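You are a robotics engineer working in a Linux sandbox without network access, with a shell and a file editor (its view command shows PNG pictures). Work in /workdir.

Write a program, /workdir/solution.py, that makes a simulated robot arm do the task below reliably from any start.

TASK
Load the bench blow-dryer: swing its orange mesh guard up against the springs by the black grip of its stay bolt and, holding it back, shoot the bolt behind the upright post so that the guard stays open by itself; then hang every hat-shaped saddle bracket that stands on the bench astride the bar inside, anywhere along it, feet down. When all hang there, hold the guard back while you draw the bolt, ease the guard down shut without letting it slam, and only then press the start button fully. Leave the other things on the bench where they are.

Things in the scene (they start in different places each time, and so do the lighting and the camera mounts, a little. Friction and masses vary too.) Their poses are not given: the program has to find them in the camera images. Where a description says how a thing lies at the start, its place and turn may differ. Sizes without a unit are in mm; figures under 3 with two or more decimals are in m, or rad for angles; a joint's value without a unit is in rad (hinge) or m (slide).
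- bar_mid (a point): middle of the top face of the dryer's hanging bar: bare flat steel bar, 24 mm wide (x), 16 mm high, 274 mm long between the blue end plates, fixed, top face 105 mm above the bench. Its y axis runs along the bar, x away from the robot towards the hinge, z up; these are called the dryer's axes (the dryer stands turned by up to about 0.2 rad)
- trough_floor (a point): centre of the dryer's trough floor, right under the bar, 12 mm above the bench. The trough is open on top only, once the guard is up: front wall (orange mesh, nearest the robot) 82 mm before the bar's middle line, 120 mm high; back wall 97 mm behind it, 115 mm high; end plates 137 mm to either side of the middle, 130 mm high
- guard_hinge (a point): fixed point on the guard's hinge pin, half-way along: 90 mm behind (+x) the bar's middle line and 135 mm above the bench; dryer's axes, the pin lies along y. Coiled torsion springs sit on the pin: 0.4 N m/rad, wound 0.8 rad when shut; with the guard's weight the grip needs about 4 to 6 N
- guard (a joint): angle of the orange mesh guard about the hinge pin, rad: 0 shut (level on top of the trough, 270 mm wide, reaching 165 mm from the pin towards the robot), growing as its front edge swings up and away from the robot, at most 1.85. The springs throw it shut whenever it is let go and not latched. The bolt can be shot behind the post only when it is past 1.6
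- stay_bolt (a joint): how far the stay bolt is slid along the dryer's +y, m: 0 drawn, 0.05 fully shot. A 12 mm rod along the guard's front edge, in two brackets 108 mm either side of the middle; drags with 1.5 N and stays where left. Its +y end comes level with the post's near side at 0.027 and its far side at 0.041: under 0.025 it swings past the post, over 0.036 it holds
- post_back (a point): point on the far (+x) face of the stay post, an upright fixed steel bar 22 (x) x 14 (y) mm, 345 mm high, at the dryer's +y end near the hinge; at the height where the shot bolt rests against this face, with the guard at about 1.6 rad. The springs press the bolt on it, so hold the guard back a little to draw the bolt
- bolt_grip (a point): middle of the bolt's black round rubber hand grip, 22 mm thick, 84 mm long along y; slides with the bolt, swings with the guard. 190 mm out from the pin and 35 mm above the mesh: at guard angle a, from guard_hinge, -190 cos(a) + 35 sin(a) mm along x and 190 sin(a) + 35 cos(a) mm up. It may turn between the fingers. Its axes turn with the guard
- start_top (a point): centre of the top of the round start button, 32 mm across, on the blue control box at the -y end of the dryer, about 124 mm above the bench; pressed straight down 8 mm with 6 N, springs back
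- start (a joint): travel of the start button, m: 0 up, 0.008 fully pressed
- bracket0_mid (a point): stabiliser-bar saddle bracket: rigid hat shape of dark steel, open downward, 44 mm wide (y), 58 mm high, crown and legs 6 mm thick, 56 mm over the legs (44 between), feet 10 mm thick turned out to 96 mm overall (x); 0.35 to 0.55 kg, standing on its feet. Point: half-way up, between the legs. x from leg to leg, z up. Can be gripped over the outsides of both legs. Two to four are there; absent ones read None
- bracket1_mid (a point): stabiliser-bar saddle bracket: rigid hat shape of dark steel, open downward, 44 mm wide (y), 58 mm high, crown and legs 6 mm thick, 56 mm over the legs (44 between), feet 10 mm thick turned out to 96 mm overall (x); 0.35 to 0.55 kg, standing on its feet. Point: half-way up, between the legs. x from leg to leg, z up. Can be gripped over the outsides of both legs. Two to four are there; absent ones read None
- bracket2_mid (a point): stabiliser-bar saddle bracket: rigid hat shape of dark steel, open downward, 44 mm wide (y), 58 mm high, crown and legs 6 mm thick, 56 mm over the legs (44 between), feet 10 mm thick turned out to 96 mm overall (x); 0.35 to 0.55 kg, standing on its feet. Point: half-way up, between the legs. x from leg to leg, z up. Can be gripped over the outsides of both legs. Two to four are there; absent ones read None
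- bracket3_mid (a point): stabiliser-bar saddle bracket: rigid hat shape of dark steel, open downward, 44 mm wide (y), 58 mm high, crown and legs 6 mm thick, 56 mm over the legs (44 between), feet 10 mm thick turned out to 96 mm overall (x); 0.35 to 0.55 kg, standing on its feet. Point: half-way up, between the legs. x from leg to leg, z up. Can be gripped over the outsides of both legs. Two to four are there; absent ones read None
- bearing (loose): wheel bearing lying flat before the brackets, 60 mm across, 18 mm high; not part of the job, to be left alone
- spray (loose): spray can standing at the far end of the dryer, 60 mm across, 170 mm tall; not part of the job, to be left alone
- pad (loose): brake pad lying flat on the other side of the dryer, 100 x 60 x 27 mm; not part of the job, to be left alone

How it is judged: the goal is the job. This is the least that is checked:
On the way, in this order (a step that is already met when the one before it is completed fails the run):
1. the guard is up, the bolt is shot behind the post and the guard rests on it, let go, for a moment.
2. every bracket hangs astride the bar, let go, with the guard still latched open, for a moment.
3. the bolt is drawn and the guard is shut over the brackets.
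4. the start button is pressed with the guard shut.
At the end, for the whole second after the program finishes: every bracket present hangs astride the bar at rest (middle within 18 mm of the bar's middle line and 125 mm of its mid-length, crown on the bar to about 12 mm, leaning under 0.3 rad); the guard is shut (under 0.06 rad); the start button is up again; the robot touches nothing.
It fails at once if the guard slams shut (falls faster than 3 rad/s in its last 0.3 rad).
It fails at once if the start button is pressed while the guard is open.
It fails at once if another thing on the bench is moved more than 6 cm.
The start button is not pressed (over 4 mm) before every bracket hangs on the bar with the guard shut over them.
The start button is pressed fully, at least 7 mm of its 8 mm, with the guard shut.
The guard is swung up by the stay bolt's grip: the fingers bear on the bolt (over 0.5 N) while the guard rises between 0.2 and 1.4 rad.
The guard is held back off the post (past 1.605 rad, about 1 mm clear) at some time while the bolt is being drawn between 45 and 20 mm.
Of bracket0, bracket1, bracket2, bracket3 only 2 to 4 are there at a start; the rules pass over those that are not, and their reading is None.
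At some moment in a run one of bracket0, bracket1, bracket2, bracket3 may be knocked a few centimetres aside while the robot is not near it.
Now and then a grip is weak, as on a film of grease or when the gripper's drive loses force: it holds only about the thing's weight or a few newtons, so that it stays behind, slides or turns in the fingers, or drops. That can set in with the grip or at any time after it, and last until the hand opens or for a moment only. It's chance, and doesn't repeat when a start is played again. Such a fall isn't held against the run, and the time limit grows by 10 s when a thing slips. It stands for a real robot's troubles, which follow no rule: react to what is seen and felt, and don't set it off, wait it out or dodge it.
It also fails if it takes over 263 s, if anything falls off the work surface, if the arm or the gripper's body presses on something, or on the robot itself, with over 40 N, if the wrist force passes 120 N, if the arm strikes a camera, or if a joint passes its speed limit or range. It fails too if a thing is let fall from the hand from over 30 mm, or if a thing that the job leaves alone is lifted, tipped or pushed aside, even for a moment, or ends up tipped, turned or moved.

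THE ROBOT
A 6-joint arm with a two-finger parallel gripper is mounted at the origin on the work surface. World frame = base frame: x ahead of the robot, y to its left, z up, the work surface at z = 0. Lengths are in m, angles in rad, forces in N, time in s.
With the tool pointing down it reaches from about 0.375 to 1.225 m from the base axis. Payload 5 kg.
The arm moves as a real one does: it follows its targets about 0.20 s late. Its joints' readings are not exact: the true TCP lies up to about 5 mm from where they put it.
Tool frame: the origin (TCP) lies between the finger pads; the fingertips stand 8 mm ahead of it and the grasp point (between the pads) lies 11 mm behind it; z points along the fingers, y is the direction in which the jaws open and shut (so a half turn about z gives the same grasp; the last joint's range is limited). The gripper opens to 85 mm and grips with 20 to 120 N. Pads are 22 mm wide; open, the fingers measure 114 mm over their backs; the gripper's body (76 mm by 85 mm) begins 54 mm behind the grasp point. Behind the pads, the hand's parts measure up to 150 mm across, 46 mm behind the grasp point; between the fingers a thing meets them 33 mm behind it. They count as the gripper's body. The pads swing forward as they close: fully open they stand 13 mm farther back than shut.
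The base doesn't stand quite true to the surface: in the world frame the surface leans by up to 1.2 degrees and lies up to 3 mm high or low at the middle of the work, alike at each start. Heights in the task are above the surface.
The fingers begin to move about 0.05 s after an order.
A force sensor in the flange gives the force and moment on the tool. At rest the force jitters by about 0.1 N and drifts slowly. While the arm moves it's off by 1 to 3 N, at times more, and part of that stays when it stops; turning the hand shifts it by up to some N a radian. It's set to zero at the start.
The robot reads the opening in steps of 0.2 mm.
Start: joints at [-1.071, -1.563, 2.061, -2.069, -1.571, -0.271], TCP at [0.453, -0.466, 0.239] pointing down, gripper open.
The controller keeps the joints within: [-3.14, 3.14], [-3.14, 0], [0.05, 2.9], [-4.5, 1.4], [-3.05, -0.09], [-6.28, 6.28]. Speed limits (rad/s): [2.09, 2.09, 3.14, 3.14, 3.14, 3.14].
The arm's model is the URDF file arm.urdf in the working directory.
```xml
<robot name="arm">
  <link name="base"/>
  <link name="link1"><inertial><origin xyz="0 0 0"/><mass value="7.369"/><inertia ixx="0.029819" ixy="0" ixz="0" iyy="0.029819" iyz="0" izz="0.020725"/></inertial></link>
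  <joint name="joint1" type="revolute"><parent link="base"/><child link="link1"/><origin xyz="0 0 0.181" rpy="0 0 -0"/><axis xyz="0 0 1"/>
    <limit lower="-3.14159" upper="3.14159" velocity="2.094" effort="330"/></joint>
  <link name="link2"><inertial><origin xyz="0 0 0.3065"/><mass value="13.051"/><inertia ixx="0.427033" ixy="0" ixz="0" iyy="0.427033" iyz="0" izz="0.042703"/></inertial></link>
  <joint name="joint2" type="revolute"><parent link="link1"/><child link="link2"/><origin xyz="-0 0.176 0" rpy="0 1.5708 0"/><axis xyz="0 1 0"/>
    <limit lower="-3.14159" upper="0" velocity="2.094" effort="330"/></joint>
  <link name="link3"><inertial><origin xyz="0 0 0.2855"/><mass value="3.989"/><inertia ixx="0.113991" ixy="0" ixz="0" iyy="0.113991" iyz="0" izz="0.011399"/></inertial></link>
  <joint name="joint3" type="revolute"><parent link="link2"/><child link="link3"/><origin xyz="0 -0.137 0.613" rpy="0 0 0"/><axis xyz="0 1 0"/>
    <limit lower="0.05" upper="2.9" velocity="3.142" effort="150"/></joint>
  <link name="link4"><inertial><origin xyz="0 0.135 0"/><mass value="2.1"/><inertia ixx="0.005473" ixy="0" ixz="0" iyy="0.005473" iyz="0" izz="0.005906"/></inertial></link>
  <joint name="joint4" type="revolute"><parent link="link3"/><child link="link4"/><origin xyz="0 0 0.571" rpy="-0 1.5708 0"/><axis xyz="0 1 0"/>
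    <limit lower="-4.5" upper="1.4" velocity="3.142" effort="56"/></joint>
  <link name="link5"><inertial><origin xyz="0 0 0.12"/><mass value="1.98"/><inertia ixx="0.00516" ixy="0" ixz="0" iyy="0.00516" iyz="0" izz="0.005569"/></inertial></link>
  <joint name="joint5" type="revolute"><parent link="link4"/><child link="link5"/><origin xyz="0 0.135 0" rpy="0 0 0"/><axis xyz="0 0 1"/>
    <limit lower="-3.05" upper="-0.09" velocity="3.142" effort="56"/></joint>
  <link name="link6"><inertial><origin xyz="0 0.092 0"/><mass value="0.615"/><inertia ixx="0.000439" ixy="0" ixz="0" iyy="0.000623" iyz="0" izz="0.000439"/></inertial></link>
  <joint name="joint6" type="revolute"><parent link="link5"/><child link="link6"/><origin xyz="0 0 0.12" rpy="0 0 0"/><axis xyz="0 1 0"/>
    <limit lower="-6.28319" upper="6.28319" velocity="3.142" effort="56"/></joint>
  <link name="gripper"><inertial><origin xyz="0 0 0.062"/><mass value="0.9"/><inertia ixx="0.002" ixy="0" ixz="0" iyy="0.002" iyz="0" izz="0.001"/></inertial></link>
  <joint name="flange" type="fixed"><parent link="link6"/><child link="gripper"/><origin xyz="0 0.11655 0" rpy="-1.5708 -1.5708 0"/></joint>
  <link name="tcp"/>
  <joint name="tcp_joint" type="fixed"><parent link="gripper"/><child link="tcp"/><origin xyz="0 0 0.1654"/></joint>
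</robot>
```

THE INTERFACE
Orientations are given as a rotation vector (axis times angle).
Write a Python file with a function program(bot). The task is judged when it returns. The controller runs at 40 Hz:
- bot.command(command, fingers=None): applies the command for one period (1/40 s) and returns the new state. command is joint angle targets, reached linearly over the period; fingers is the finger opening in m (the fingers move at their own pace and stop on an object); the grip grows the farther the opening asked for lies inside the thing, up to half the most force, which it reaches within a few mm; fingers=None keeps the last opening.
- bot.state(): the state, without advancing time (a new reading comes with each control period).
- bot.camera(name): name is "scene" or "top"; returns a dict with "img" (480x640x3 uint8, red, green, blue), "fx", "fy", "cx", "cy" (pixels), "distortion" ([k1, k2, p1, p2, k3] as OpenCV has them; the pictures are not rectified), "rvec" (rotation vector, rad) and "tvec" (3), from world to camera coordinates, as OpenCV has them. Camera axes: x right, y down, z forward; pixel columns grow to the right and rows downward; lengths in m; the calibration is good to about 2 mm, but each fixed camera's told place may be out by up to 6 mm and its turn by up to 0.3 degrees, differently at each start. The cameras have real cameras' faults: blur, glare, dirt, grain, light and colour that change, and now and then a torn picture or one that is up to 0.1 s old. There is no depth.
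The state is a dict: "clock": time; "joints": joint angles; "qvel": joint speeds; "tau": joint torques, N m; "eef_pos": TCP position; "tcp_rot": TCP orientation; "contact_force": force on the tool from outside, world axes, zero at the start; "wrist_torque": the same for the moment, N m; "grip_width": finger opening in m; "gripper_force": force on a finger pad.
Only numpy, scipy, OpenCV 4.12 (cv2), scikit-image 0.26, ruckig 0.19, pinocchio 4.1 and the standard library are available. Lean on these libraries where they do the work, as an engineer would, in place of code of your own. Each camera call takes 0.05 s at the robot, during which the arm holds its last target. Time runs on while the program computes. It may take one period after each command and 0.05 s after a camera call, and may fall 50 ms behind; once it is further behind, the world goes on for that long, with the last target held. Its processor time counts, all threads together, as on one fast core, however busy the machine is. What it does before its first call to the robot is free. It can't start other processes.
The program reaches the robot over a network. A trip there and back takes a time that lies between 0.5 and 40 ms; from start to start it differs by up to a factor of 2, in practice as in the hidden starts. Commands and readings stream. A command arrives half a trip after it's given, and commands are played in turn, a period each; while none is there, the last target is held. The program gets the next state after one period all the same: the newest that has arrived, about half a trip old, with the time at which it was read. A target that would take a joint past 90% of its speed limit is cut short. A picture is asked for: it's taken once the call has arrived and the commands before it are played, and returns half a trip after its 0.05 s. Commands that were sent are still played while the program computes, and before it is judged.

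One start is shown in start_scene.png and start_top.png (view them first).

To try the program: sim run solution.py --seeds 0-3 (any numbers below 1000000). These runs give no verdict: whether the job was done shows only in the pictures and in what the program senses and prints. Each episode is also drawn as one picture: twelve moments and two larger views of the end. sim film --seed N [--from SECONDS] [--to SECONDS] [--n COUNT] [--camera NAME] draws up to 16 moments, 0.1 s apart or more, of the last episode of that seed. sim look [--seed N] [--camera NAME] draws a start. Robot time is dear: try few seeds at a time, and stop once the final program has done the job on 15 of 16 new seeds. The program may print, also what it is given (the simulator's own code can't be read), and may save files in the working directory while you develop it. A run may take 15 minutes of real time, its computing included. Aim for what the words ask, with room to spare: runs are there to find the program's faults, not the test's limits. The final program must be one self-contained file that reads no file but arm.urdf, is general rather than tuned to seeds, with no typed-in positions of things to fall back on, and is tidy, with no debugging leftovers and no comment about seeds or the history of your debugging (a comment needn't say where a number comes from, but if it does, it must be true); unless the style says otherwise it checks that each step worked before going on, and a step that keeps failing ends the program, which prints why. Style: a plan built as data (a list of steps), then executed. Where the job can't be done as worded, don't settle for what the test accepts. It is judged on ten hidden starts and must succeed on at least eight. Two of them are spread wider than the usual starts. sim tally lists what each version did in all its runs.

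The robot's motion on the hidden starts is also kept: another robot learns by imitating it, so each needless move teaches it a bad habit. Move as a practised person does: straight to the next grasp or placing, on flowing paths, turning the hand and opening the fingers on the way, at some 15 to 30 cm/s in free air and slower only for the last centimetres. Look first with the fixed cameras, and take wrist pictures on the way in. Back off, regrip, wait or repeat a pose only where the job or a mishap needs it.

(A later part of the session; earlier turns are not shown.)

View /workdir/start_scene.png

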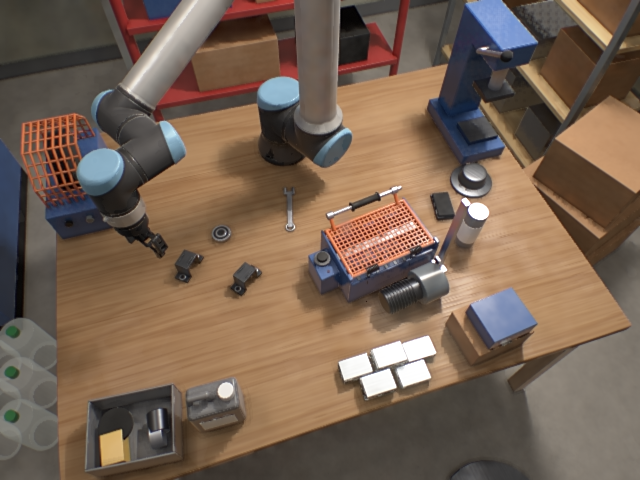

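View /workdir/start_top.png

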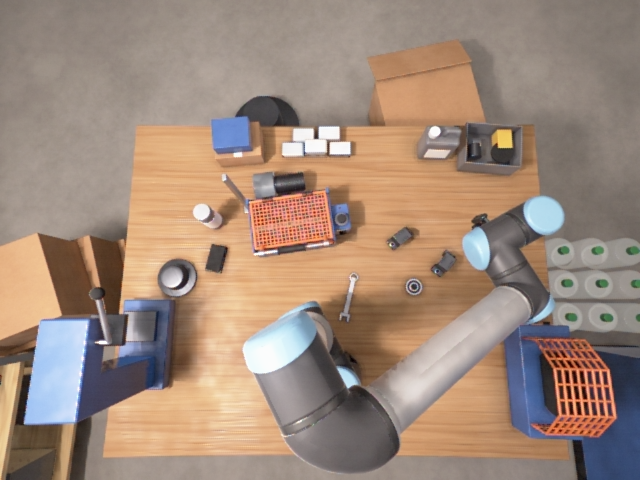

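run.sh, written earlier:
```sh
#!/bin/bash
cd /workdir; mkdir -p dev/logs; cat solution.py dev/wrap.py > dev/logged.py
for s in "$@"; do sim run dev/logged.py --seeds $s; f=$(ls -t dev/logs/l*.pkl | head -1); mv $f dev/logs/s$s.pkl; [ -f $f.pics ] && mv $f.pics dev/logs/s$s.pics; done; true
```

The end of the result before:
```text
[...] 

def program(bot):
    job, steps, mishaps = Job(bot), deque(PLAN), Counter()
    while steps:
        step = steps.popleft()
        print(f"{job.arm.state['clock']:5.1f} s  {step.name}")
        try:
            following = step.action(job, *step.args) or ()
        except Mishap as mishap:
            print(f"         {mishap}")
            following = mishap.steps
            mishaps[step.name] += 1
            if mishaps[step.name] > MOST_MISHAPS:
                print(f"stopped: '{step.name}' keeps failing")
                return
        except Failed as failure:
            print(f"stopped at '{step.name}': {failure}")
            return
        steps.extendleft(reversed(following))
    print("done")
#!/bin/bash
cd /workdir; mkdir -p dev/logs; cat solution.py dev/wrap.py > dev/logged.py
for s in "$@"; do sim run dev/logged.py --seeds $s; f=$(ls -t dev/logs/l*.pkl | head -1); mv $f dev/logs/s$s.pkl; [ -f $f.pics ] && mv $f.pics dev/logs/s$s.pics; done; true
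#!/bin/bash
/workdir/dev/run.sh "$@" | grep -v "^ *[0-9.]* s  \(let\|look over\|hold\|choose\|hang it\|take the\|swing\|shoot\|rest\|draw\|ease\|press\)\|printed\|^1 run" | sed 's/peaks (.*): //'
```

```bash
cd /workdir; cat dev/wrap.py; sed -n 312,330p solution.py; dev/run.sh 203; sim film --seed 203 --from 26 --to 35 --n 12 --camera top
```

```text

_program = program
def program(bot):
    import pickle
    class B:
        log=[];pics=[];name='/workdir/dev/logs/l%d.pkl'%(time.time()*1000)
        def state(s): return bot.state()
        def camera(s,n):
            c=bot.camera(n);s.pics.append((s.log[-1]['clock'] if s.log else 0,n,c));return c
        def command(s,q,fingers=None):
            st=bot.command(q,fingers=fingers);r=dict(st,q=np.array(q),f=fingers);s.log.append(r);pickle.dump(r,s.f);s.f.flush();return st
    b=B();b.f=open(b.name,'wb')
    try: _program(b)
    finally: pickle.dump(b.pics,open(b.name+'.pics','wb'))
        on_dryer = -0.1 < x < 0.11 and y > -0.15 or -0.04 < x < 0.05 and y > -0.21
        if np.all(abs(xy - centre) < half) and y < -0.06 and not on_dryer and 0.35 < np.linalg.norm(xy) < 0.92:
            found.append((yield from outlines.bracket_at(xy)))
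    brackets = []
    for seen in sorted(filter(None, found), key=lambda s: -s.score):
        if all(np.linalg.norm(seen.place.xy - other.place.xy) > 0.04 for other in brackets):
            brackets.append(seen)
    return brackets


def find_lying(views, xy):
    """A bracket that lies on its side not far from xy, if there is one."""
    outlines = Outlines(views, xy, (0.28, 0.28))
    seen = Task(outlines.search(LYING, xy, 0.19, np.arange(40) * np.pi / 20)).result()
    seen = Task(outlines.search(LYING, seen.place.xy, 0.005, seen.place.yaw + np.arange(-2, 3) * 0.04)).result()
    return seen.place if seen.score > SEEN - 0.06 else None


def bare_spots(view, near):
seed 203: ran (35.1 s, 1.18 s of it while the program computed)
  peaks (forces smoothed over 0.04 s; joint_speed as a share of its limit): {'wrist_N': 35.47, 'joint_speed': 0.54}
  printed:
      0.0 s  look over the bench
      0.0 s  take the grip
      4.6 s  swing the guard up
      6.9 s  shoot the bolt
      8.0 s  rest the bolt on the post
      9.0 s  let go of the grip
      9.0 s  choose the first bracket
      9.0 s  pick up a bracket
     13.3 s  hang it on the bar
     17.4 s  choose the next bracket
     17.4 s  pick up a bracket
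     21.7 s  hang it on the bar
     25.5 s  choose the next bracket
     25.5 s  pick up a bracket
             the fingers did not close on a bracket's legs
     31.3 s  look for the bracket again
    stopped at 'look for the bracket again': a bracket is lost: it is not seen on the bench, on its feet or on its side
seed 203 drawn, picture: /workdir/pics/film_97_203.png
1 run
picture: /workdir/pics/part_7_203.png
```

```bash
cd /workdir; cat > dev/t203.py <<'E'
import pickle,sys,numpy as np,cv2
sys.path.insert(0,'/workdir')
import solution as S
pics=pickle.load(open('dev/logs/s203.pics','rb'))
log=[]
f=open('dev/logs/s203.pkl','rb')
try:
    while 1: log.append(pickle.load(f))
except EOFError: pass
print([(round(t,2),n) for t,n,c in pics])
for r in log[::8]:
    if r['clock']>28: print(round(r['clock'],2),np.round(r['eef_pos'],3),np.round(r['contact_force'],1),round(r['grip_width'],4),r['f'],round(r['gripper_force'],1))
tiles=[];last=None
for t,n,c in pics:
    if (round(t,1),n)==last: continue
    last=(round(t,1),n)
    v=S.View([c],np.zeros((1,4)))
    im=v.plan((0.5,-0.3),(0.16,0.16),0.03,0.001).clip(0,255).astype(np.uint8)[:,:,::-1].copy()
    cv2.putText(im,f"{t:.1f} {n}",(5,15),0,0.5,(0,0,255),1); tiles.append(im)
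while len(tiles)%4: tiles.append(tiles[0]*0)
cv2.imwrite('dev/z.png',np.vstack([np.hstack(tiles[i:i+4]) for i in range(0,len(tiles),4)]))
E
python dev/t203.py
```

View /workdir/dev/z.png

```text
[(0, 'scene'), (0, 'scene'), (0, 'scene'), (0, 'top'), (0, 'top'), (0, 'top'), (8.98, 'scene'), (8.98, 'top'), (11.38, 'scene'), (17.36, 'scene'), (17.36, 'scene'), (17.36, 'scene'), (17.36, 'top'), (17.36, 'top'), (19.91, 'scene'), (25.47, 'scene'), (25.47, 'scene'), (25.47, 'scene'), (25.47, 'top'), (25.47, 'top'), (27.94, 'scene'), (32.8, 'scene'), (32.8, 'scene'), (32.8, 'scene'), (32.8, 'top'), (32.8, 'top'), (32.8, 'top')]
28.05 [ 0.418 -0.253  0.16 ] [-1.6  3.  -0.7] 0.085 0.085 0.0
28.25 [ 0.405 -0.292  0.158] [ 0.   5.5 -0.7] 0.085 0.085 0.0
28.45 [ 0.39  -0.338  0.151] [1.  4.8 0. ] 0.085 0.085 0.0
28.65 [ 0.379 -0.373  0.127] [-0.2  3.6 -1. ] 0.085 0.085 0.0
28.85 [ 0.374 -0.387  0.09 ] [0.6 3.5 0.4] 0.085 0.085 0.0
29.05 [ 0.372 -0.39   0.067] [ 0.2  4.5 -0.5] 0.085 0.085 0.0
29.25 [ 0.372 -0.39   0.061] [-0.2  4.4  0.8] 0.085 0.085 0.0
29.45 [ 0.372 -0.39   0.059] [0.3 4.1 0.2] 0.085 0.085 0.0
29.65 [ 0.372 -0.39   0.056] [0.9 4.1 0.1] 0.085 0.085 0.0
29.85 [ 0.372 -0.39   0.054] [0.7 4.3 0.4] 0.085 0.085 0.0
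30.05 [ 0.372 -0.39   0.051] [0.3 4.5 0.1] 0.085 0.085 0.0
30.25 [ 0.372 -0.39   0.049] [0.9 4.4 0.1] 0.085 0.085 0.0
30.45 [ 0.372 -0.39   0.046] [0.1 4.6 0.7] 0.085 0.085 0.0
30.65 [ 0.372 -0.39   0.035] [ 0.5  4.7 -0. ] 0.085 0.085 0.0
30.85 [ 0.372 -0.39   0.029] [0.3 4.6 0. ] 0.0805 0.048 0.0
31.05 [ 0.372 -0.39   0.028] [0.2 4.9 0.6] 0.0524 0.048 0.0
31.25 [ 0.372 -0.39   0.028] [0.2 5.  0.6] 0.0479 0.048 0.0
31.45 [ 0.372 -0.39   0.028] [0.2 5.  0.9] 0.0526 0.085 0.0
31.65 [ 0.372 -0.39   0.028] [0.7 5.  0.5] 0.0805 0.085 0.0
31.85 [ 0.372 -0.39   0.031] [ 0.5  4.7 -0.8] 0.085 0.085 0.0
32.05 [ 0.372 -0.39   0.055] [ 1.   3.8 -0.8] 0.085 0.085 0.0
32.25 [ 0.373 -0.391  0.105] [ 0.4  3.6 -0.3] 0.085 0.085 0.0
32.45 [ 0.373 -0.391  0.164] [-0.5  3.6 -0.3] 0.085 0.085 0.0
32.65 [ 0.373 -0.391  0.217] [0.6 4.5 0.5] 0.085 0.085 0.0
```

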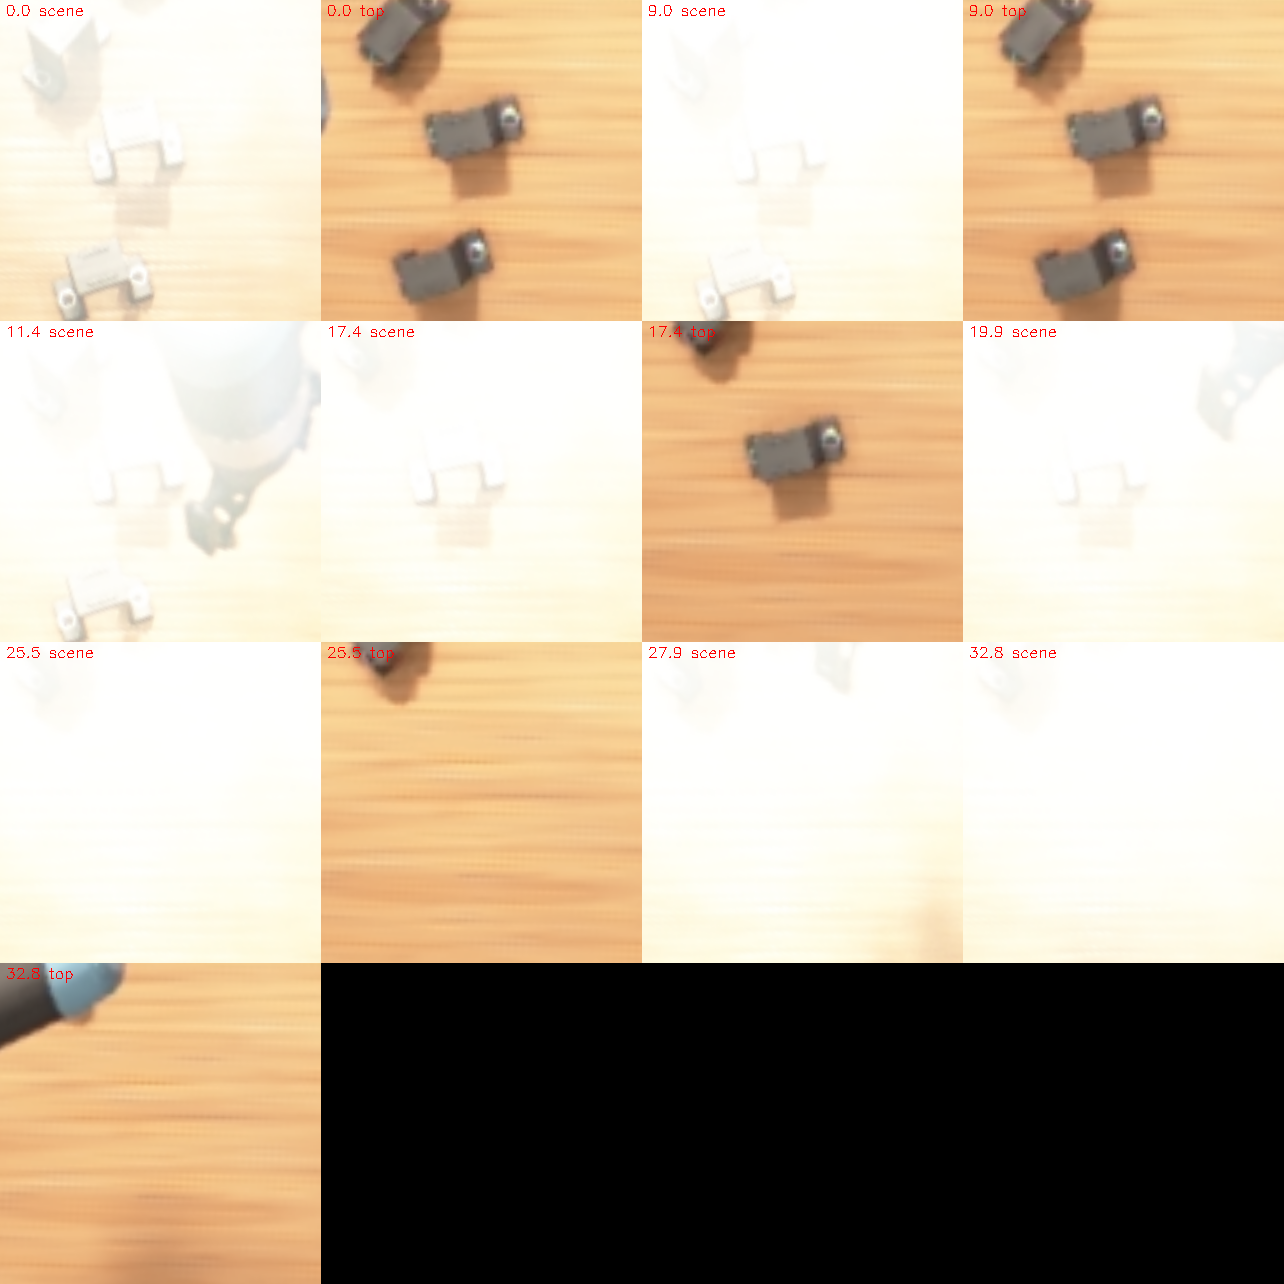

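```bash
cd /workdir; cat > dev/t203b.py <<'E'
import pickle,sys,numpy as np,cv2
sys.path.insert(0,'/workdir')
import solution as S
pics=pickle.load(open('dev/logs/s203.pics','rb'))
log=[]
f=open('dev/logs/s203.pkl','rb')
try:
    while 1: log.append(pickle.load(f))
except EOFError: pass
def views(T):
    r=min(log,key=lambda r:abs(r['clock']-T)); b=S.body(np.array(r['joints']))
    return [S.View([c for t,n,c in pics if abs(t-T)<0.1 and n==nm],b) for nm in S.CAMERAS]
dryer,_=S.find_dryer(views(0))
tiles=[]
for T in (0,17.36,25.47,32.8):
    vs=views(T)
    print(T,[(np.round(s.place.xy,3),round(float(s.score),2),round(float(s.support),2)) for s in S.Task(S.find_brackets(vs,dryer)).result()])
    print('  local',[(np.round(s.place.xy,3),round(float(s.score),2)) for s in S.Task(S.find_brackets(vs,dryer,np.array([.372,-.39]),(.12,.12))).result()])
    o=S.Outlines(vs,(0.372,-0.39),(0.2,0.2))
    for xy in S.Task(o.spots()).result():
        s=S.Task(o.search(S.STANDING,xy,0.025,np.arange(10)*np.pi/10)).result(); b=S.Task(o.search(S.BEARING,xy,0.025,[0.])).result()
        print('   spot',np.round(xy,3),np.round(s.place.xy,3),round(s.place.yaw,2),round(float(s.score),2),round(float(s.support),2),'bearing',round(float(b.score),2))
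    row=[v.plan((0.372,-0.39),(0.2,0.2),0.03,0.00125).clip(0,255).astype(np.uint8)[:,:,::-1] for v in vs]
    row+=[cv2.cvtColor(cv2.resize((m*255).astype(np.uint8),(321,321)),cv2.COLOR_GRAY2BGR) for m in o.maps]
    tiles.append(np.hstack(row))
cv2.imwrite('dev/z.png',np.vstack(tiles))
E
python dev/t203b.py
```

View /workdir/dev/z.png

```text
0 [(array([ 0.47 , -0.312]), 0.9, 0.31), (array([ 0.61 , -0.345]), 0.89, 0.4), (array([ 0.368, -0.382]), 0.85, 0.17)]
  local [(array([ 0.47 , -0.313]), 0.9), (array([ 0.367, -0.383]), 0.84)]
   spot [ 0.274 -0.305] [ 0.277 -0.3  ] 1.88 0.62 0.07 bearing 0.95
   spot [ 0.38 -0.52] [ 0.364 -0.51 ] 0.31 0.43 0.32 bearing 0.35
   spot [ 0.477 -0.51 ] [ 0.484 -0.5  ] 2.2 0.44 0.03 bearing 0.36
   spot [ 0.474 -0.323] [ 0.47  -0.313] 1.88 0.89 0.3 bearing 0.68
   spot [ 0.37  -0.388] [ 0.37  -0.383] 2.51 0.84 0.15 bearing 0.68
   spot [ 0.287 -0.59 ] [ 0.287 -0.615] 1.57 0.42 0.22 bearing 0.45
   spot [ 0.172 -0.478] [ 0.192 -0.475] 0.0 0.34 0.24 bearing 0.32
   spot [ 0.494 -0.44 ] [ 0.484 -0.435] 0.94 0.43 -0.14 bearing 0.49
   spot [ 0.219 -0.535] [ 0.219 -0.518] 2.51 0.43 0.43 bearing 0.15
17.36 [(array([ 0.47 , -0.312]), 0.88, 0.31)]
  local [(array([ 0.47 , -0.313]), 0.88)]
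   spot [ 0.274 -0.305] [ 0.274 -0.295] 1.88 0.61 0.1 bearing 0.94
   spot [ 0.474 -0.323] [ 0.47  -0.313] 1.88 0.88 0.3 bearing 0.66
   spot [ 0.33 -0.4 ] [ 0.33  -0.393] 2.51 0.74 0.15 bearing 0.69
   spot [ 0.172 -0.59 ] [ 0.147 -0.612] 0.0 0.4 -0.22 bearing 0.45
   spot [ 0.494 -0.44 ] [ 0.47 -0.42] 2.2 0.37 -0.05 bearing 0.37
25.47 []
  local []
   spot [ 0.274 -0.305] [ 0.274 -0.295] 1.88 0.61 0.09 bearing 0.94
   spot [ 0.332 -0.4  ] [ 0.329 -0.393] 2.51 0.77 0.14 bearing 0.69
   spot [ 0.172 -0.59 ] [ 0.147 -0.612] 0.0 0.41 -0.22 bearing 0.46
   spot [ 0.494 -0.44 ] [ 0.47  -0.418] 2.2 0.38 -0.04 bearing 0.36
32.8 []
  local []
   spot [ 0.444 -0.59 ] [ 0.467 -0.583] 2.83 0.27 -0.17 bearing 0.16
   spot [ 0.402 -0.59 ] [ 0.384 -0.615] 0.0 0.04 0.04 bearing 0.0
   spot [ 0.364 -0.388] [ 0.372 -0.375] 2.2 0.43 -0.34 bearing 0.4
   spot [ 0.267 -0.395] [ 0.252 -0.393] 0.31 0.34 0.04 bearing 0.4
   spot [ 0.274 -0.3  ] [ 0.284 -0.298] 0.63 0.59 0.03 bearing 0.91
   spot [ 0.42 -0.51] [ 0.42  -0.485] 1.57 0.33 0.33 bearing 0.36
```

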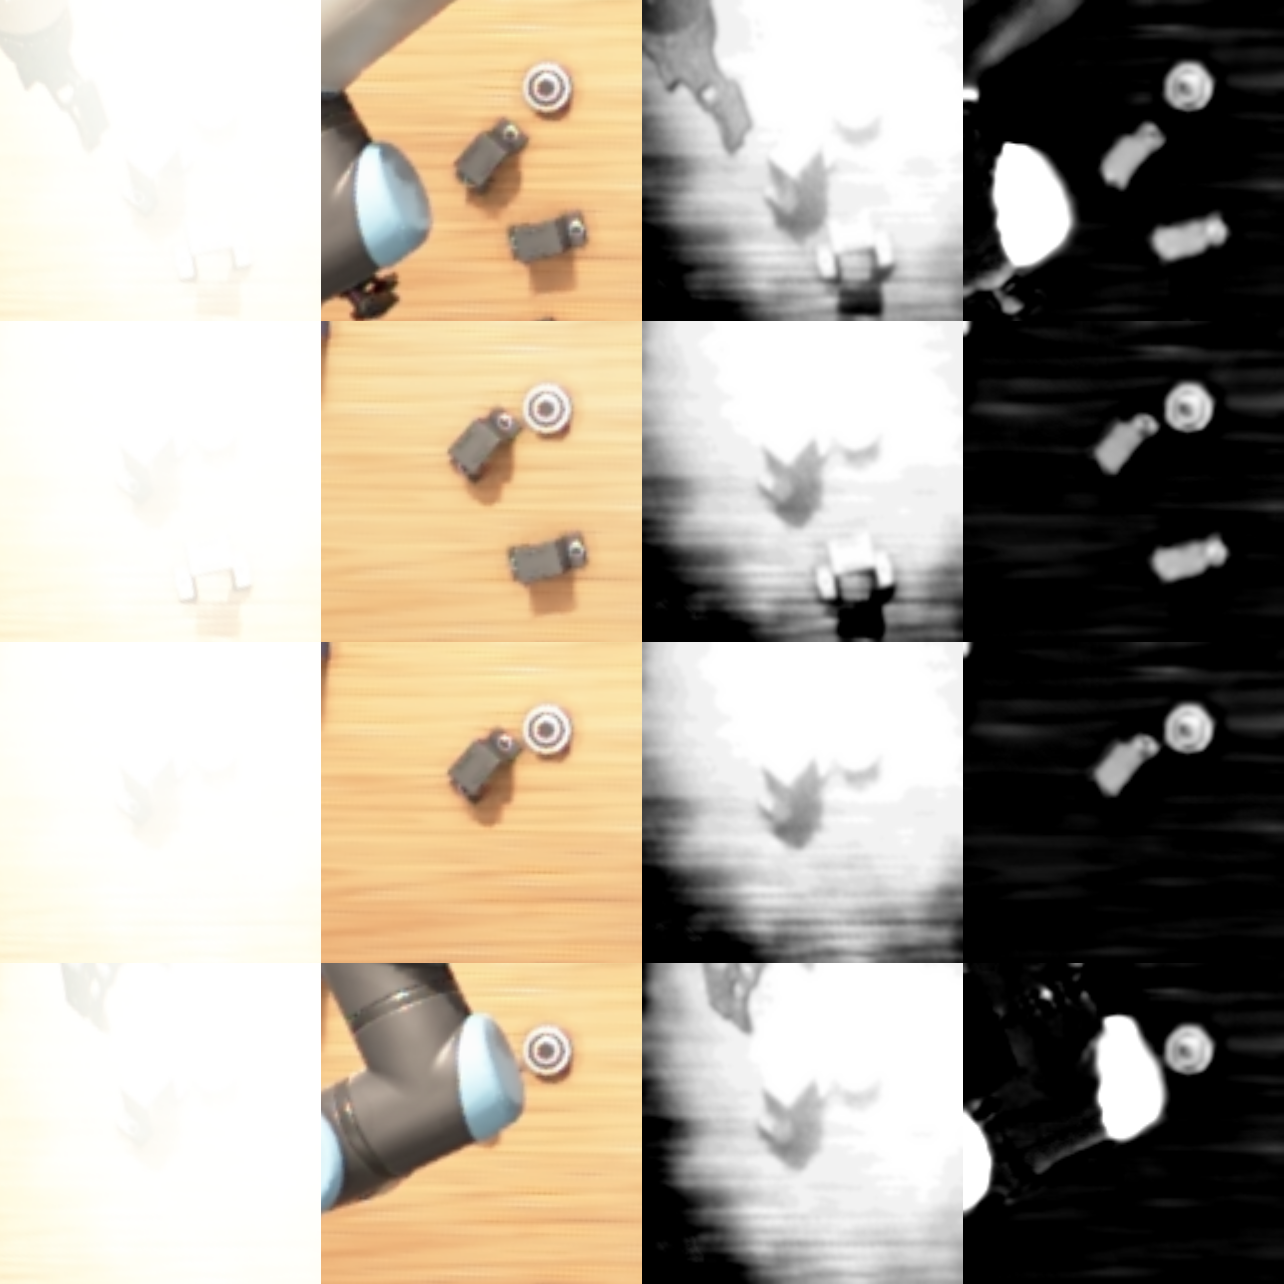

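```bash
cd /workdir; cp solution.py dev/before203.py; cat dev/det.py; cat > dev/glare.py <<'E'
import pickle,sys,numpy as np,cv2
sys.path.insert(0,'/workdir')
import solution as S
src=open('dev/det.py').read()
E
python - <<'E'
import pickle
d=pickle.load(open('/workdir/dev/data/s0.pkl','rb'));print(type(d), d.keys() if hasattr(d,'keys') else len(d))
E
```

```text
import sys,pickle,time;sys.path.insert(0,'.')
import numpy as np, cv2, solution as S
class Bot:
    def __init__(s,seed): s.d=pickle.load(open(f'dev/data/s{seed}.pkl','rb'));s.i=0
    def state(s): return s.d['state']
    def camera(s,n): s.i+=1;return s.d[n][s.i%4]
S.SEEN=.66;ims=[];ALL={}
for seed in range(50):
    t=time.process_time();job=S.Job(Bot(seed));S.survey(job);f=job.search.result();print(seed,[round(float(x.score),2) for x in f if x.score<.84],sum(x.score>.74 for x in f),round(time.process_time()-t,1),end=" | ");continue
    ALL[seed]=(v,job.dryer,f)
    im=v[0].plan((.55,-.27),(.3,.33),.03,.002).clip(0,255).astype(np.uint8)[...,::-1].copy()
    for x in f:
        p=((x.place.xy-(.25,-.6))/.002).astype(int)[::-1]
        if x.score>.66:cv2.putText(im,'%d'%(x.score*100),tuple(p),0,.6,(0,255,0) if x.score>.74 else (0,0,255),2)
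    cv2.putText(im,str(seed),(5,290),0,.7,(255,0,0),2);ims.append(im)
<class 'dict'> dict_keys(['state', 'scene', 'top'])
```

```bash
cd /workdir; cat > dev/glare.py <<'E'
import sys,pickle,time;sys.path.insert(0,'.')
import numpy as np, cv2, solution as S
class Bot:
    def __init__(s,seed): s.d=pickle.load(open(f'dev/data/s{seed}.pkl','rb'));s.i=0
    def state(s): return s.d['state']
    def camera(s,n): s.i+=1;return s.d[n][s.i%4]
rows=[]
for seed in range(50):
    job=S.Job(Bot(seed));S.survey(job);f=job.search.result()
    vs=job.look(3)
    for x in f:
        for k,v in enumerate(vs):
            if v.hides(x.place.xy): continue
            s=S.Task(S.Outlines([v],x.place.xy,(.15,.15)).search(S.STANDING,x.place.xy,.0075,[x.place.yaw])).result()
            p=v.plan(x.place.xy,(.07,.07),.03,.005)
            rows.append((np.median(p.min(axis=2)),float(s.score),k,seed))
rows=np.array(rows)
for lo in range(60,255,15):
    for k in (0,1):
        m=(rows[:,0]>=lo)&(rows[:,0]<lo+15)&(rows[:,2]==k)
        if m.any(): print(lo,S.CAMERAS[k],m.sum(),np.round(np.percentile(rows[m,1],[0,25,50,100]),2))
E
python dev/glare.py
```

```text
60 scene 3 [0.84 0.88 0.91 0.93]
60 top 11 [0.86 0.91 0.92 0.93]
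75 scene 16 [0.86 0.89 0.92 0.95]
75 top 16 [0.81 0.86 0.9  0.96]
90 scene 28 [0.79 0.92 0.94 0.96]
90 top 25 [0.8  0.89 0.92 0.96]
105 scene 42 [0.88 0.91 0.94 0.97]
105 top 30 [0.61 0.9  0.92 0.96]
120 scene 31 [0.83 0.9  0.93 0.96]
120 top 16 [0.87 0.89 0.91 0.97]
135 scene 19 [0.65 0.91 0.93 0.97]
135 top 13 [0.84 0.91 0.93 0.94]
150 scene 5 [0.87 0.89 0.94 0.95]
150 top 9 [0.83 0.86 0.89 0.95]
165 scene 2 [0.93 0.93 0.93 0.94]
165 top 5 [0.79 0.79 0.83 0.93]
180 top 1 [0.78 0.78 0.78 0.78]
195 scene 5 [0.82 0.83 0.84 0.94]
195 top 2 [0.54 0.63 0.71 0.88]
210 scene 1 [0.61 0.61 0.61 0.61]
210 top 5 [0.44 0.54 0.57 0.91]
225 top 1 [0.71 0.71 0.71 0.71]
```

```bash
cd /workdir; python - <<'E'
s=open('solution.py').read()
def rep(a,b,n=1):
    global s
    assert s.count(a)==n,(s.count(a),a)
    s=s.replace(a,b)
rep('''SEEN, CLEARLY_SEEN = 0.74, 0.80     # correlations of an outline with the picture
''','''# Correlations of an outline with the picture. Less will do for a thing that is known to be near.
GLIMPSED, SEEN, CLEARLY_SEEN = 0.68, 0.74, 0.80
''')
rep('''    def draw(self, parts, place, half, z, res, background):''','''    def dazzled(self, xy):
        """Whether glare has bleached the bench round xy."""
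        return np.median(self.plan(xy, (0.07, 0.07), 0.03, 0.005).min(axis=2)) > 200

    def draw(self, parts, place, half, z, res, background):''')
rep('''    support: float      # in the poorest view that the arm does not block''','''    support: float      # in the poorest view that neither the arm nor glare blocks''')
rep('''    def spots(self):''','''    def erase(self, shape, place):
        """Wipe out a thing that is accounted for, so that it does not spoil the outline of one next to it."""
        for view, grey in zip(self.views, self.maps):
            for corners, _ in shape:
                flat, _ = view.onto(place.world(corners), self.Z)
                hull = cv2.convexHull(np.round((flat - self.corner) / self.RES)[:, ::-1].astype(np.int32))
                cv2.fillConvexPoly(grey, hull, 0)
                cv2.polylines(grey, [hull], True, 0, 2)

    def spots(self):''')
rep('''        fits = []
        for yaw in yaws:
            scores = np.array([self.correlate''','''        counts = [sight * (not view.dazzled(xy)) for view, sight in zip(self.views, in_sight)]
        fits = []
        for yaw in yaws:
            scores = np.array([self.correlate''')
rep('''np.where(in_sight, scores, 1)''','''np.where(counts, scores, 1)''')
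rep('''    def bracket_at(self, xy):
        """The standing bracket that explains the patch at xy, if one does."""
        seen = yield from self.search(STANDING, xy, 0.025, np.arange(10) * np.pi / 10)
        if seen.score < SEEN - 0.08:
            return None
        seen = yield from self.search(STANDING, seen.place.xy, 0.005, seen.place.yaw + np.arange(-3, 4) * 0.05)
        bearing = yield from self.search(BEARING, xy, 0.025, [0.0])
        needed = SEEN if seen.support > 0.35 else CLEARLY_SEEN
        return seen if seen.score > max(needed, bearing.score) else None


def find_brackets(views, dryer, centre=(0.55, -0.25), half=(0.34, 0.42)):
    """The brackets that stand within reach in this part of the bench, the clearest first."""
    outlines = Outlines(views, centre, np.add(half, 0.08))
    yield
    found = []
    for xy in (yield from outlines.spots()):
        x, y, _ = dryer.local((*xy, 0))
        on_dryer = -0.1 < x < 0.11 and y > -0.15 or -0.04 < x < 0.05 and y > -0.21
        if np.all(abs(xy - centre) < half) and y < -0.06 and not on_dryer and 0.35 < np.linalg.norm(xy) < 0.92:
            found.append((yield from outlines.bracket_at(xy)))
    brackets = []
    for seen in sorted(filter(None, found), key=lambda s: -s.score):
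        if all(np.linalg.norm(seen.place.xy - other.place.xy) > 0.04 for other in brackets):
            brackets.append(seen)
    return brackets
''','''    def bracket_at(self, xy, needed):
        """The standing bracket that explains the patch at xy, if one does."""
        seen = yield from self.search(STANDING, xy, 0.025, np.arange(10) * np.pi / 10)
        if seen.score < needed - 0.08:
            return None
        seen = yield from self.search(STANDING, seen.place.xy, 0.005, seen.place.yaw + np.arange(-3, 4) * 0.05)
        bearing = yield from self.search(BEARING, xy, 0.025, [0.0])
        if seen.support < 0.35:
            needed += CLEARLY_SEEN - SEEN
        return seen if seen.score > max(needed, bearing.score) else None


def find_brackets(views, dryer, known=(), centre=(0.55, -0.25), half=(0.34, 0.42), needed=SEEN):
    """The brackets within reach in this part of the bench, but for those at known places; the clearest first."""
    outlines = Outlines(views, centre, np.add(half, 0.08))
    for place in known:
        outlines.erase(STANDING, place)
    yield
    for xy in (yield from outlines.spots()):
        bearing = yield from outlines.search(BEARING, xy, 0.025, [0.0])
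        if bearing.score > CLEARLY_SEEN + 0.05:
            outlines.erase(BEARING, bearing.place)
    found = []
    for xy in (yield from outlines.spots()):
        x, y, _ = dryer.local((*xy, 0))
        on_dryer = -0.1 < x < 0.11 and y > -0.15 or -0.04 < x < 0.05 and y > -0.21
        if np.all(abs(xy - centre) < half) and y < -0.06 and not on_dryer and 0.35 < np.linalg.norm(xy) < 0.92:
            found.append((yield from outlines.bracket_at(xy, needed)))
    brackets = []
    for seen in sorted(filter(None, found), key=lambda s: -s.score):
        if all(np.linalg.norm(seen.place.xy - place.xy) > 0.04 for place in [*known, *(b.place for b in brackets)]):
            brackets.append(seen)
    return brackets
''')
rep('''seen.score > SEEN - 0.06 else None''','''seen.score > GLIMPSED else None''')
rep('''def bare_spots(view, near):''','''def bare_spots(views, near):''')
rep('''    outlines = Outlines([view], (0.5, -0.28), (0.35, 0.35))
    bare = [xy for xy in spots if (outlines.windows(outlines.maps, xy, 0.065)[0] > 0.5).mean() < 0.02]
''','''    outlines = Outlines(views, (0.5, -0.28), (0.35, 0.35))
    bare = [xy for xy in spots if any((w > 0.5).mean() < 0.02 for w in outlines.windows(outlines.maps, xy, 0.065))]
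''')
rep('''def still_there(place, before, now):
    """Whether nothing in a later view of the same camera says that the bracket has left its place."""
    if now.hides(place.xy):
        return True
''','''def still_there(place, earlier, later):
    """Whether nothing in later views from the same cameras says that the bracket has left its place."""
    clear = [(before, now) for before, now in zip(earlier, later) if not (now.hides(place.xy) or now.dazzled(place.xy))]
    if not clear:
        return True
    before, now = clear[0]
''')
rep('''    # In glare, or half hidden, the outline''','''    # Half hidden, or close to another thing, the outline''')
rep('''fits badly; then the two pictures themselves must be alike.''','''fits badly; then the two pictures must be alike.''')
rep('''    """A bracket on the bench, and the scene view in which it was last located."""
    place: Place
    view: View
''','''    """A bracket on the bench, and the views in which it was last located."""
    place: Place
    views: list
''')
rep('''        self.first_view = None      # with the correction that it had then''','''        self.first_views = None     # with the corrections that they had then''')
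rep('''    job.first_view = views[0], job.shifts[0].copy()''','''    job.first_views = views, job.shifts.copy()''')
rep('''    others = [b.place.xy for b in job.brackets if b is not bracket]
    for seen in Task(find_brackets(views, job.dryer, bracket.place.xy, (0.12, 0.12))).result():
        if all(np.linalg.norm(seen.place.xy - xy) > 0.03 for xy in others):
            print(f"         a bracket has moved by {np.linalg.norm(seen.place.xy - bracket.place.xy):.3f} m")
            bracket.place, bracket.view, bracket.doubtful = seen.place, views[0], False
            return
    bracket.doubtful = True


def recheck(job, view):''','''    others = [b.place for b in job.brackets if b is not bracket]
    found = Task(find_brackets(views, job.dryer, others, bracket.place.xy, (0.12, 0.12), GLIMPSED)).result()
    bracket.doubtful = not found or found[0].score < SEEN
    if found:
        print(f"         a bracket has moved by {np.linalg.norm(found[0].place.xy - bracket.place.xy):.3f} m")
        bracket.place, bracket.views = found[0].place, views


def recheck(job, views):''')
rep('''still_there(b.place, b.view, view)]''','''still_there(b.place, b.views, views)]''')
rep('''    found = yield from find_brackets(views, dryer)
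    return [Bracket(seen.place, views[0], seen.score) for seen in found
            if all(np.linalg.norm(seen.place.xy - xy) > 0.04 for xy in known)]
''','''    found = yield from find_brackets(views, dryer, [bracket.place for bracket in known])
    return [Bracket(seen.place, views, seen.score) for seen in found]
''')
rep('''    first_view, shift_then = job.first_view
    correction = job.shifts[0] - shift_then
    found = job.search.result()
    first_view.eye[:2] += correction
    job.brackets = [Bracket(Place(*(s.place.xy + correction), s.place.yaw), first_view, s.score) for s in found]
    views = job.look(1)
    recheck(job, views[0])
    job.search = job.arm.meanwhile(overlooked(views, job.dryer, [b.place.xy for b in job.brackets]))
''','''    first_views, shifts_then = job.first_views
    correction = (job.shifts - shifts_then)[0]
    found = job.search.result()
    for view in first_views:
        view.eye[:2] += correction
    job.brackets = [Bracket(Place(*(s.place.xy + correction), s.place.yaw), first_views, s.score) for s in found]
    views = job.look(1)
    recheck(job, views)
    job.search = job.arm.meanwhile(overlooked(views, job.dryer, [b.place for b in job.brackets]))
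''')
rep('''find_brackets(views, dryer, [bracket.place for bracket in known])''','''find_brackets(views, dryer, known)''')
rep('''        recheck(job, job.look(1, CAMERAS[:1])[0])''','''        recheck(job, job.look(1))''')
rep('''still_there(bracket.place, bracket.view, glance[0])''','''still_there(bracket.place, bracket.views, glance)''')
rep('''def find_again(job, bracket):
    """Lift the hand out of the cameras' way and search the whole bench for a bracket that got away."""
    arm = job.arm
    arm.release(BRACKET_OPENING)
    arm.wait_until_open()
    here, lookout = arm.pose[:2], at_height(arm.pose, max(arm.pose[2], 0.26))
    x, y, _ = job.dryer.local(lookout[:3])
    if x < 0.05 or y < -0.3:    # clear of the guard, so the hand can straighten up
        lookout[5] = 0.0
    arm.move([Via(at_height(arm.pose, max(arm.pose[2], LIFT_Z)), FAST, 0.04), Via(lookout)], bump=np.inf)
    arm.settle(0.01)
    views = job.look(3)
    others = [b for b in job.brackets if b is not bracket]
    for other in others:
        if not still_there(other.place, other.view, views[0]):
            relocate(job, other, views)
    found = Task(overlooked(views, job.dryer, [b.place.xy for b in others])).result()
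    if found:
        seen = min(found, key=lambda b: np.linalg.norm(b.place.xy - here))
        bracket.doubtful = np.linalg.norm(seen.place.xy - bracket.place.xy) > 0.015
        bracket.place, bracket.view = seen.place, seen.view
        return [Step("pick up a bracket", pick, (bracket,))]
    lying = find_lying(views, here)
    if lying is None and bracket.score < CLEARLY_SEEN:
        print("         there was no bracket, only something like one")
        job.brackets.remove(bracket)
        return [CHOOSE]
    if lying is None:
        raise Failed("a bracket is lost: it is not seen on the bench, on its feet or on its side")
    bracket.place, bracket.view = lying, views[0]
    raise Mishap("it lies on its side", Step("stand it up", stand_up, (bracket,)))
''','''def find_again(job, bracket):
    """Lift the hand out of the scene camera's way and search for a bracket that got away."""
    arm = job.arm
    arm.release(BRACKET_OPENING)
    arm.wait_until_open()
    here, lookout = arm.pose[:2], at_height(arm.pose, max(arm.pose[2], LOOKOUT_Z))
    x, y, _ = job.dryer.local(lookout[:3])
    if x < 0.05 or y < -0.3:    # clear of the guard, so the hand can straighten up
        lookout[5] = 0.0
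    arm.move([Via(at_height(arm.pose, max(arm.pose[2], LIFT_Z)), FAST, 0.04), Via(lookout)], bump=np.inf)
    return search_bench(job, bracket, here) or [Step("look with the arm aside", find_from_aside, (bracket, here))]


def find_from_aside(job, bracket, near):
    """Search once more with the hand over the dryer, where it blocks neither camera."""
    arm, lookout = job.arm, job.pose((HANG_X, 0, LOOKOUT_Z))
    paths = [detour(job, lookout, arm.pose, corners, LOOKOUT_Z)[::-1] + [Via(lookout)] for corners in DETOURS]
    vias, gap = choose_path(paths, arm.pose, arm.q, job.obstacles())
    if gap > 0 and arm.move(vias):
        raise Failed("the hand met something on its way out of the cameras' sight")
    steps = search_bench(job, bracket, near)
    if steps:
        return steps
    if bracket.score > CLEARLY_SEEN:
        raise Failed("a bracket is lost: it is not seen on the bench, on its feet or on its side")
    print("         there was no bracket, only something like one")
    job.brackets.remove(bracket)
    return [CHOOSE]


def search_bench(job, bracket, near):
    """The step that deals with the bracket, if it is seen standing anywhere or lying not far from near."""
    job.arm.settle(0.01)
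    views = job.look(3)
    others = [b for b in job.brackets if b is not bracket]
    for other in others:
        if not still_there(other.place, other.views, views):
            relocate(job, other, views)
    found = Task(overlooked(views, job.dryer, [b.place for b in others])).result()
    if found:
        seen = min(found, key=lambda b: np.linalg.norm(b.place.xy - near))
        bracket.doubtful = np.linalg.norm(seen.place.xy - bracket.place.xy) > 0.015
        bracket.place, bracket.views = seen.place, views
        return [Step("pick up a bracket", pick, (bracket,))]
    lying = find_lying(views, near)
    if lying:
        bracket.place, bracket.views = lying, views
        raise Mishap("it lies on its side", Step("stand it up", stand_up, (bracket,)))
    return []
''')
rep('''bare_spots(bracket.view, lying.xy)''','''bare_spots(bracket.views, lying.xy)''')
rep('''HANG_X = -0.003  ''','''LOOKOUT_Z = 0.26
HANG_X = -0.003  ''')
open('solution.py','w').write(s)
E
grep -n "\.view\b\|first_view\b" solution.py; awk 'length>120' solution.py
sed -i 's/S.find_brackets(vs,dryer,np.array/S.find_brackets(vs,dryer,(),np.array/' dev/t203b.py; python dev/t203b.py | grep -v spot
sed -i 's/^S.SEEN=.66;//; s/job.search.result()/S.Task(S.find_brackets(job.first_views[0],job.dryer,needed=.64)).result()/' dev/det.py; python dev/det.py
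```

```text
0 [(array([ 0.47 , -0.312]), 0.9, 0.9), (array([ 0.61 , -0.345]), 0.89, 0.89), (array([ 0.368, -0.382]), 0.85, 0.85)]
  local [(array([ 0.47 , -0.313]), 0.9), (array([ 0.367, -0.383]), 0.84)]
17.36 [(array([ 0.47 , -0.312]), 0.88, 0.88), (array([ 0.325, -0.39 ]), 0.8, 0.8)]
  local [(array([ 0.47 , -0.313]), 0.88), (array([ 0.324, -0.39 ]), 0.81)]
25.47 [(array([ 0.325, -0.39 ]), 0.83, 0.83)]
  local [(array([ 0.324, -0.39 ]), 0.83)]
32.8 []
  local []
0 [] 3 2.4 | 1 [] 2 2.1 | 2 [] 4 2.1 | 3 [0.71] 2 2.1 | 4 [] 2 1.8 | 5 [] 2 2.1 | 6 [] 3 2.0 | 7 [] 2 2.4 | 8 [0.82, 0.7] 4 2.5 | 9 [] 4 2.5 | 10 [] 2 2.1 | 11 [] 4 2.4 | 12 [] 4 2.5 | 13 [] 3 2.3 | 14 [0.64] 3 2.5 | 15 [] 4 2.6 | 16 [] 4 2.6 | 17 [] 3 2.4 | 18 [] 2 2.2 | 19 [] 2 2.0 | 20 [0.74] 4 2.4 | 21 [] 4 2.6 | 22 [] 4 2.5 | 23 [] 2 1.9 | 24 [] 4 2.4 | 25 [] 4 2.6 | 26 [] 4 2.5 | 27 [] 3 2.3 | 28 [] 2 2.1 | 29 [] 3 2.3 | 30 [] 2 2.1 | 31 [] 2 2.3 | 32 [] 2 2.2 | 33 [] 2 2.0 | 34 [] 4 2.5 | 35 [] 2 2.5 | 36 [] 3 2.6 | 37 [] 2 2.0 | 38 [] 3 2.5 | 39 [] 3 2.5 | 40 [] 3 2.2 | 41 [] 4 2.6 | 42 [] 4 2.3 | 43 [] 4 2.6 | 44 [] 4 2.6 | 45 [] 3 2.1 | 46 [] 2 2.0 | 47 [] 4 2.2 | 48 [] 3 2.2 | 49 [] 3 2.3 |
```

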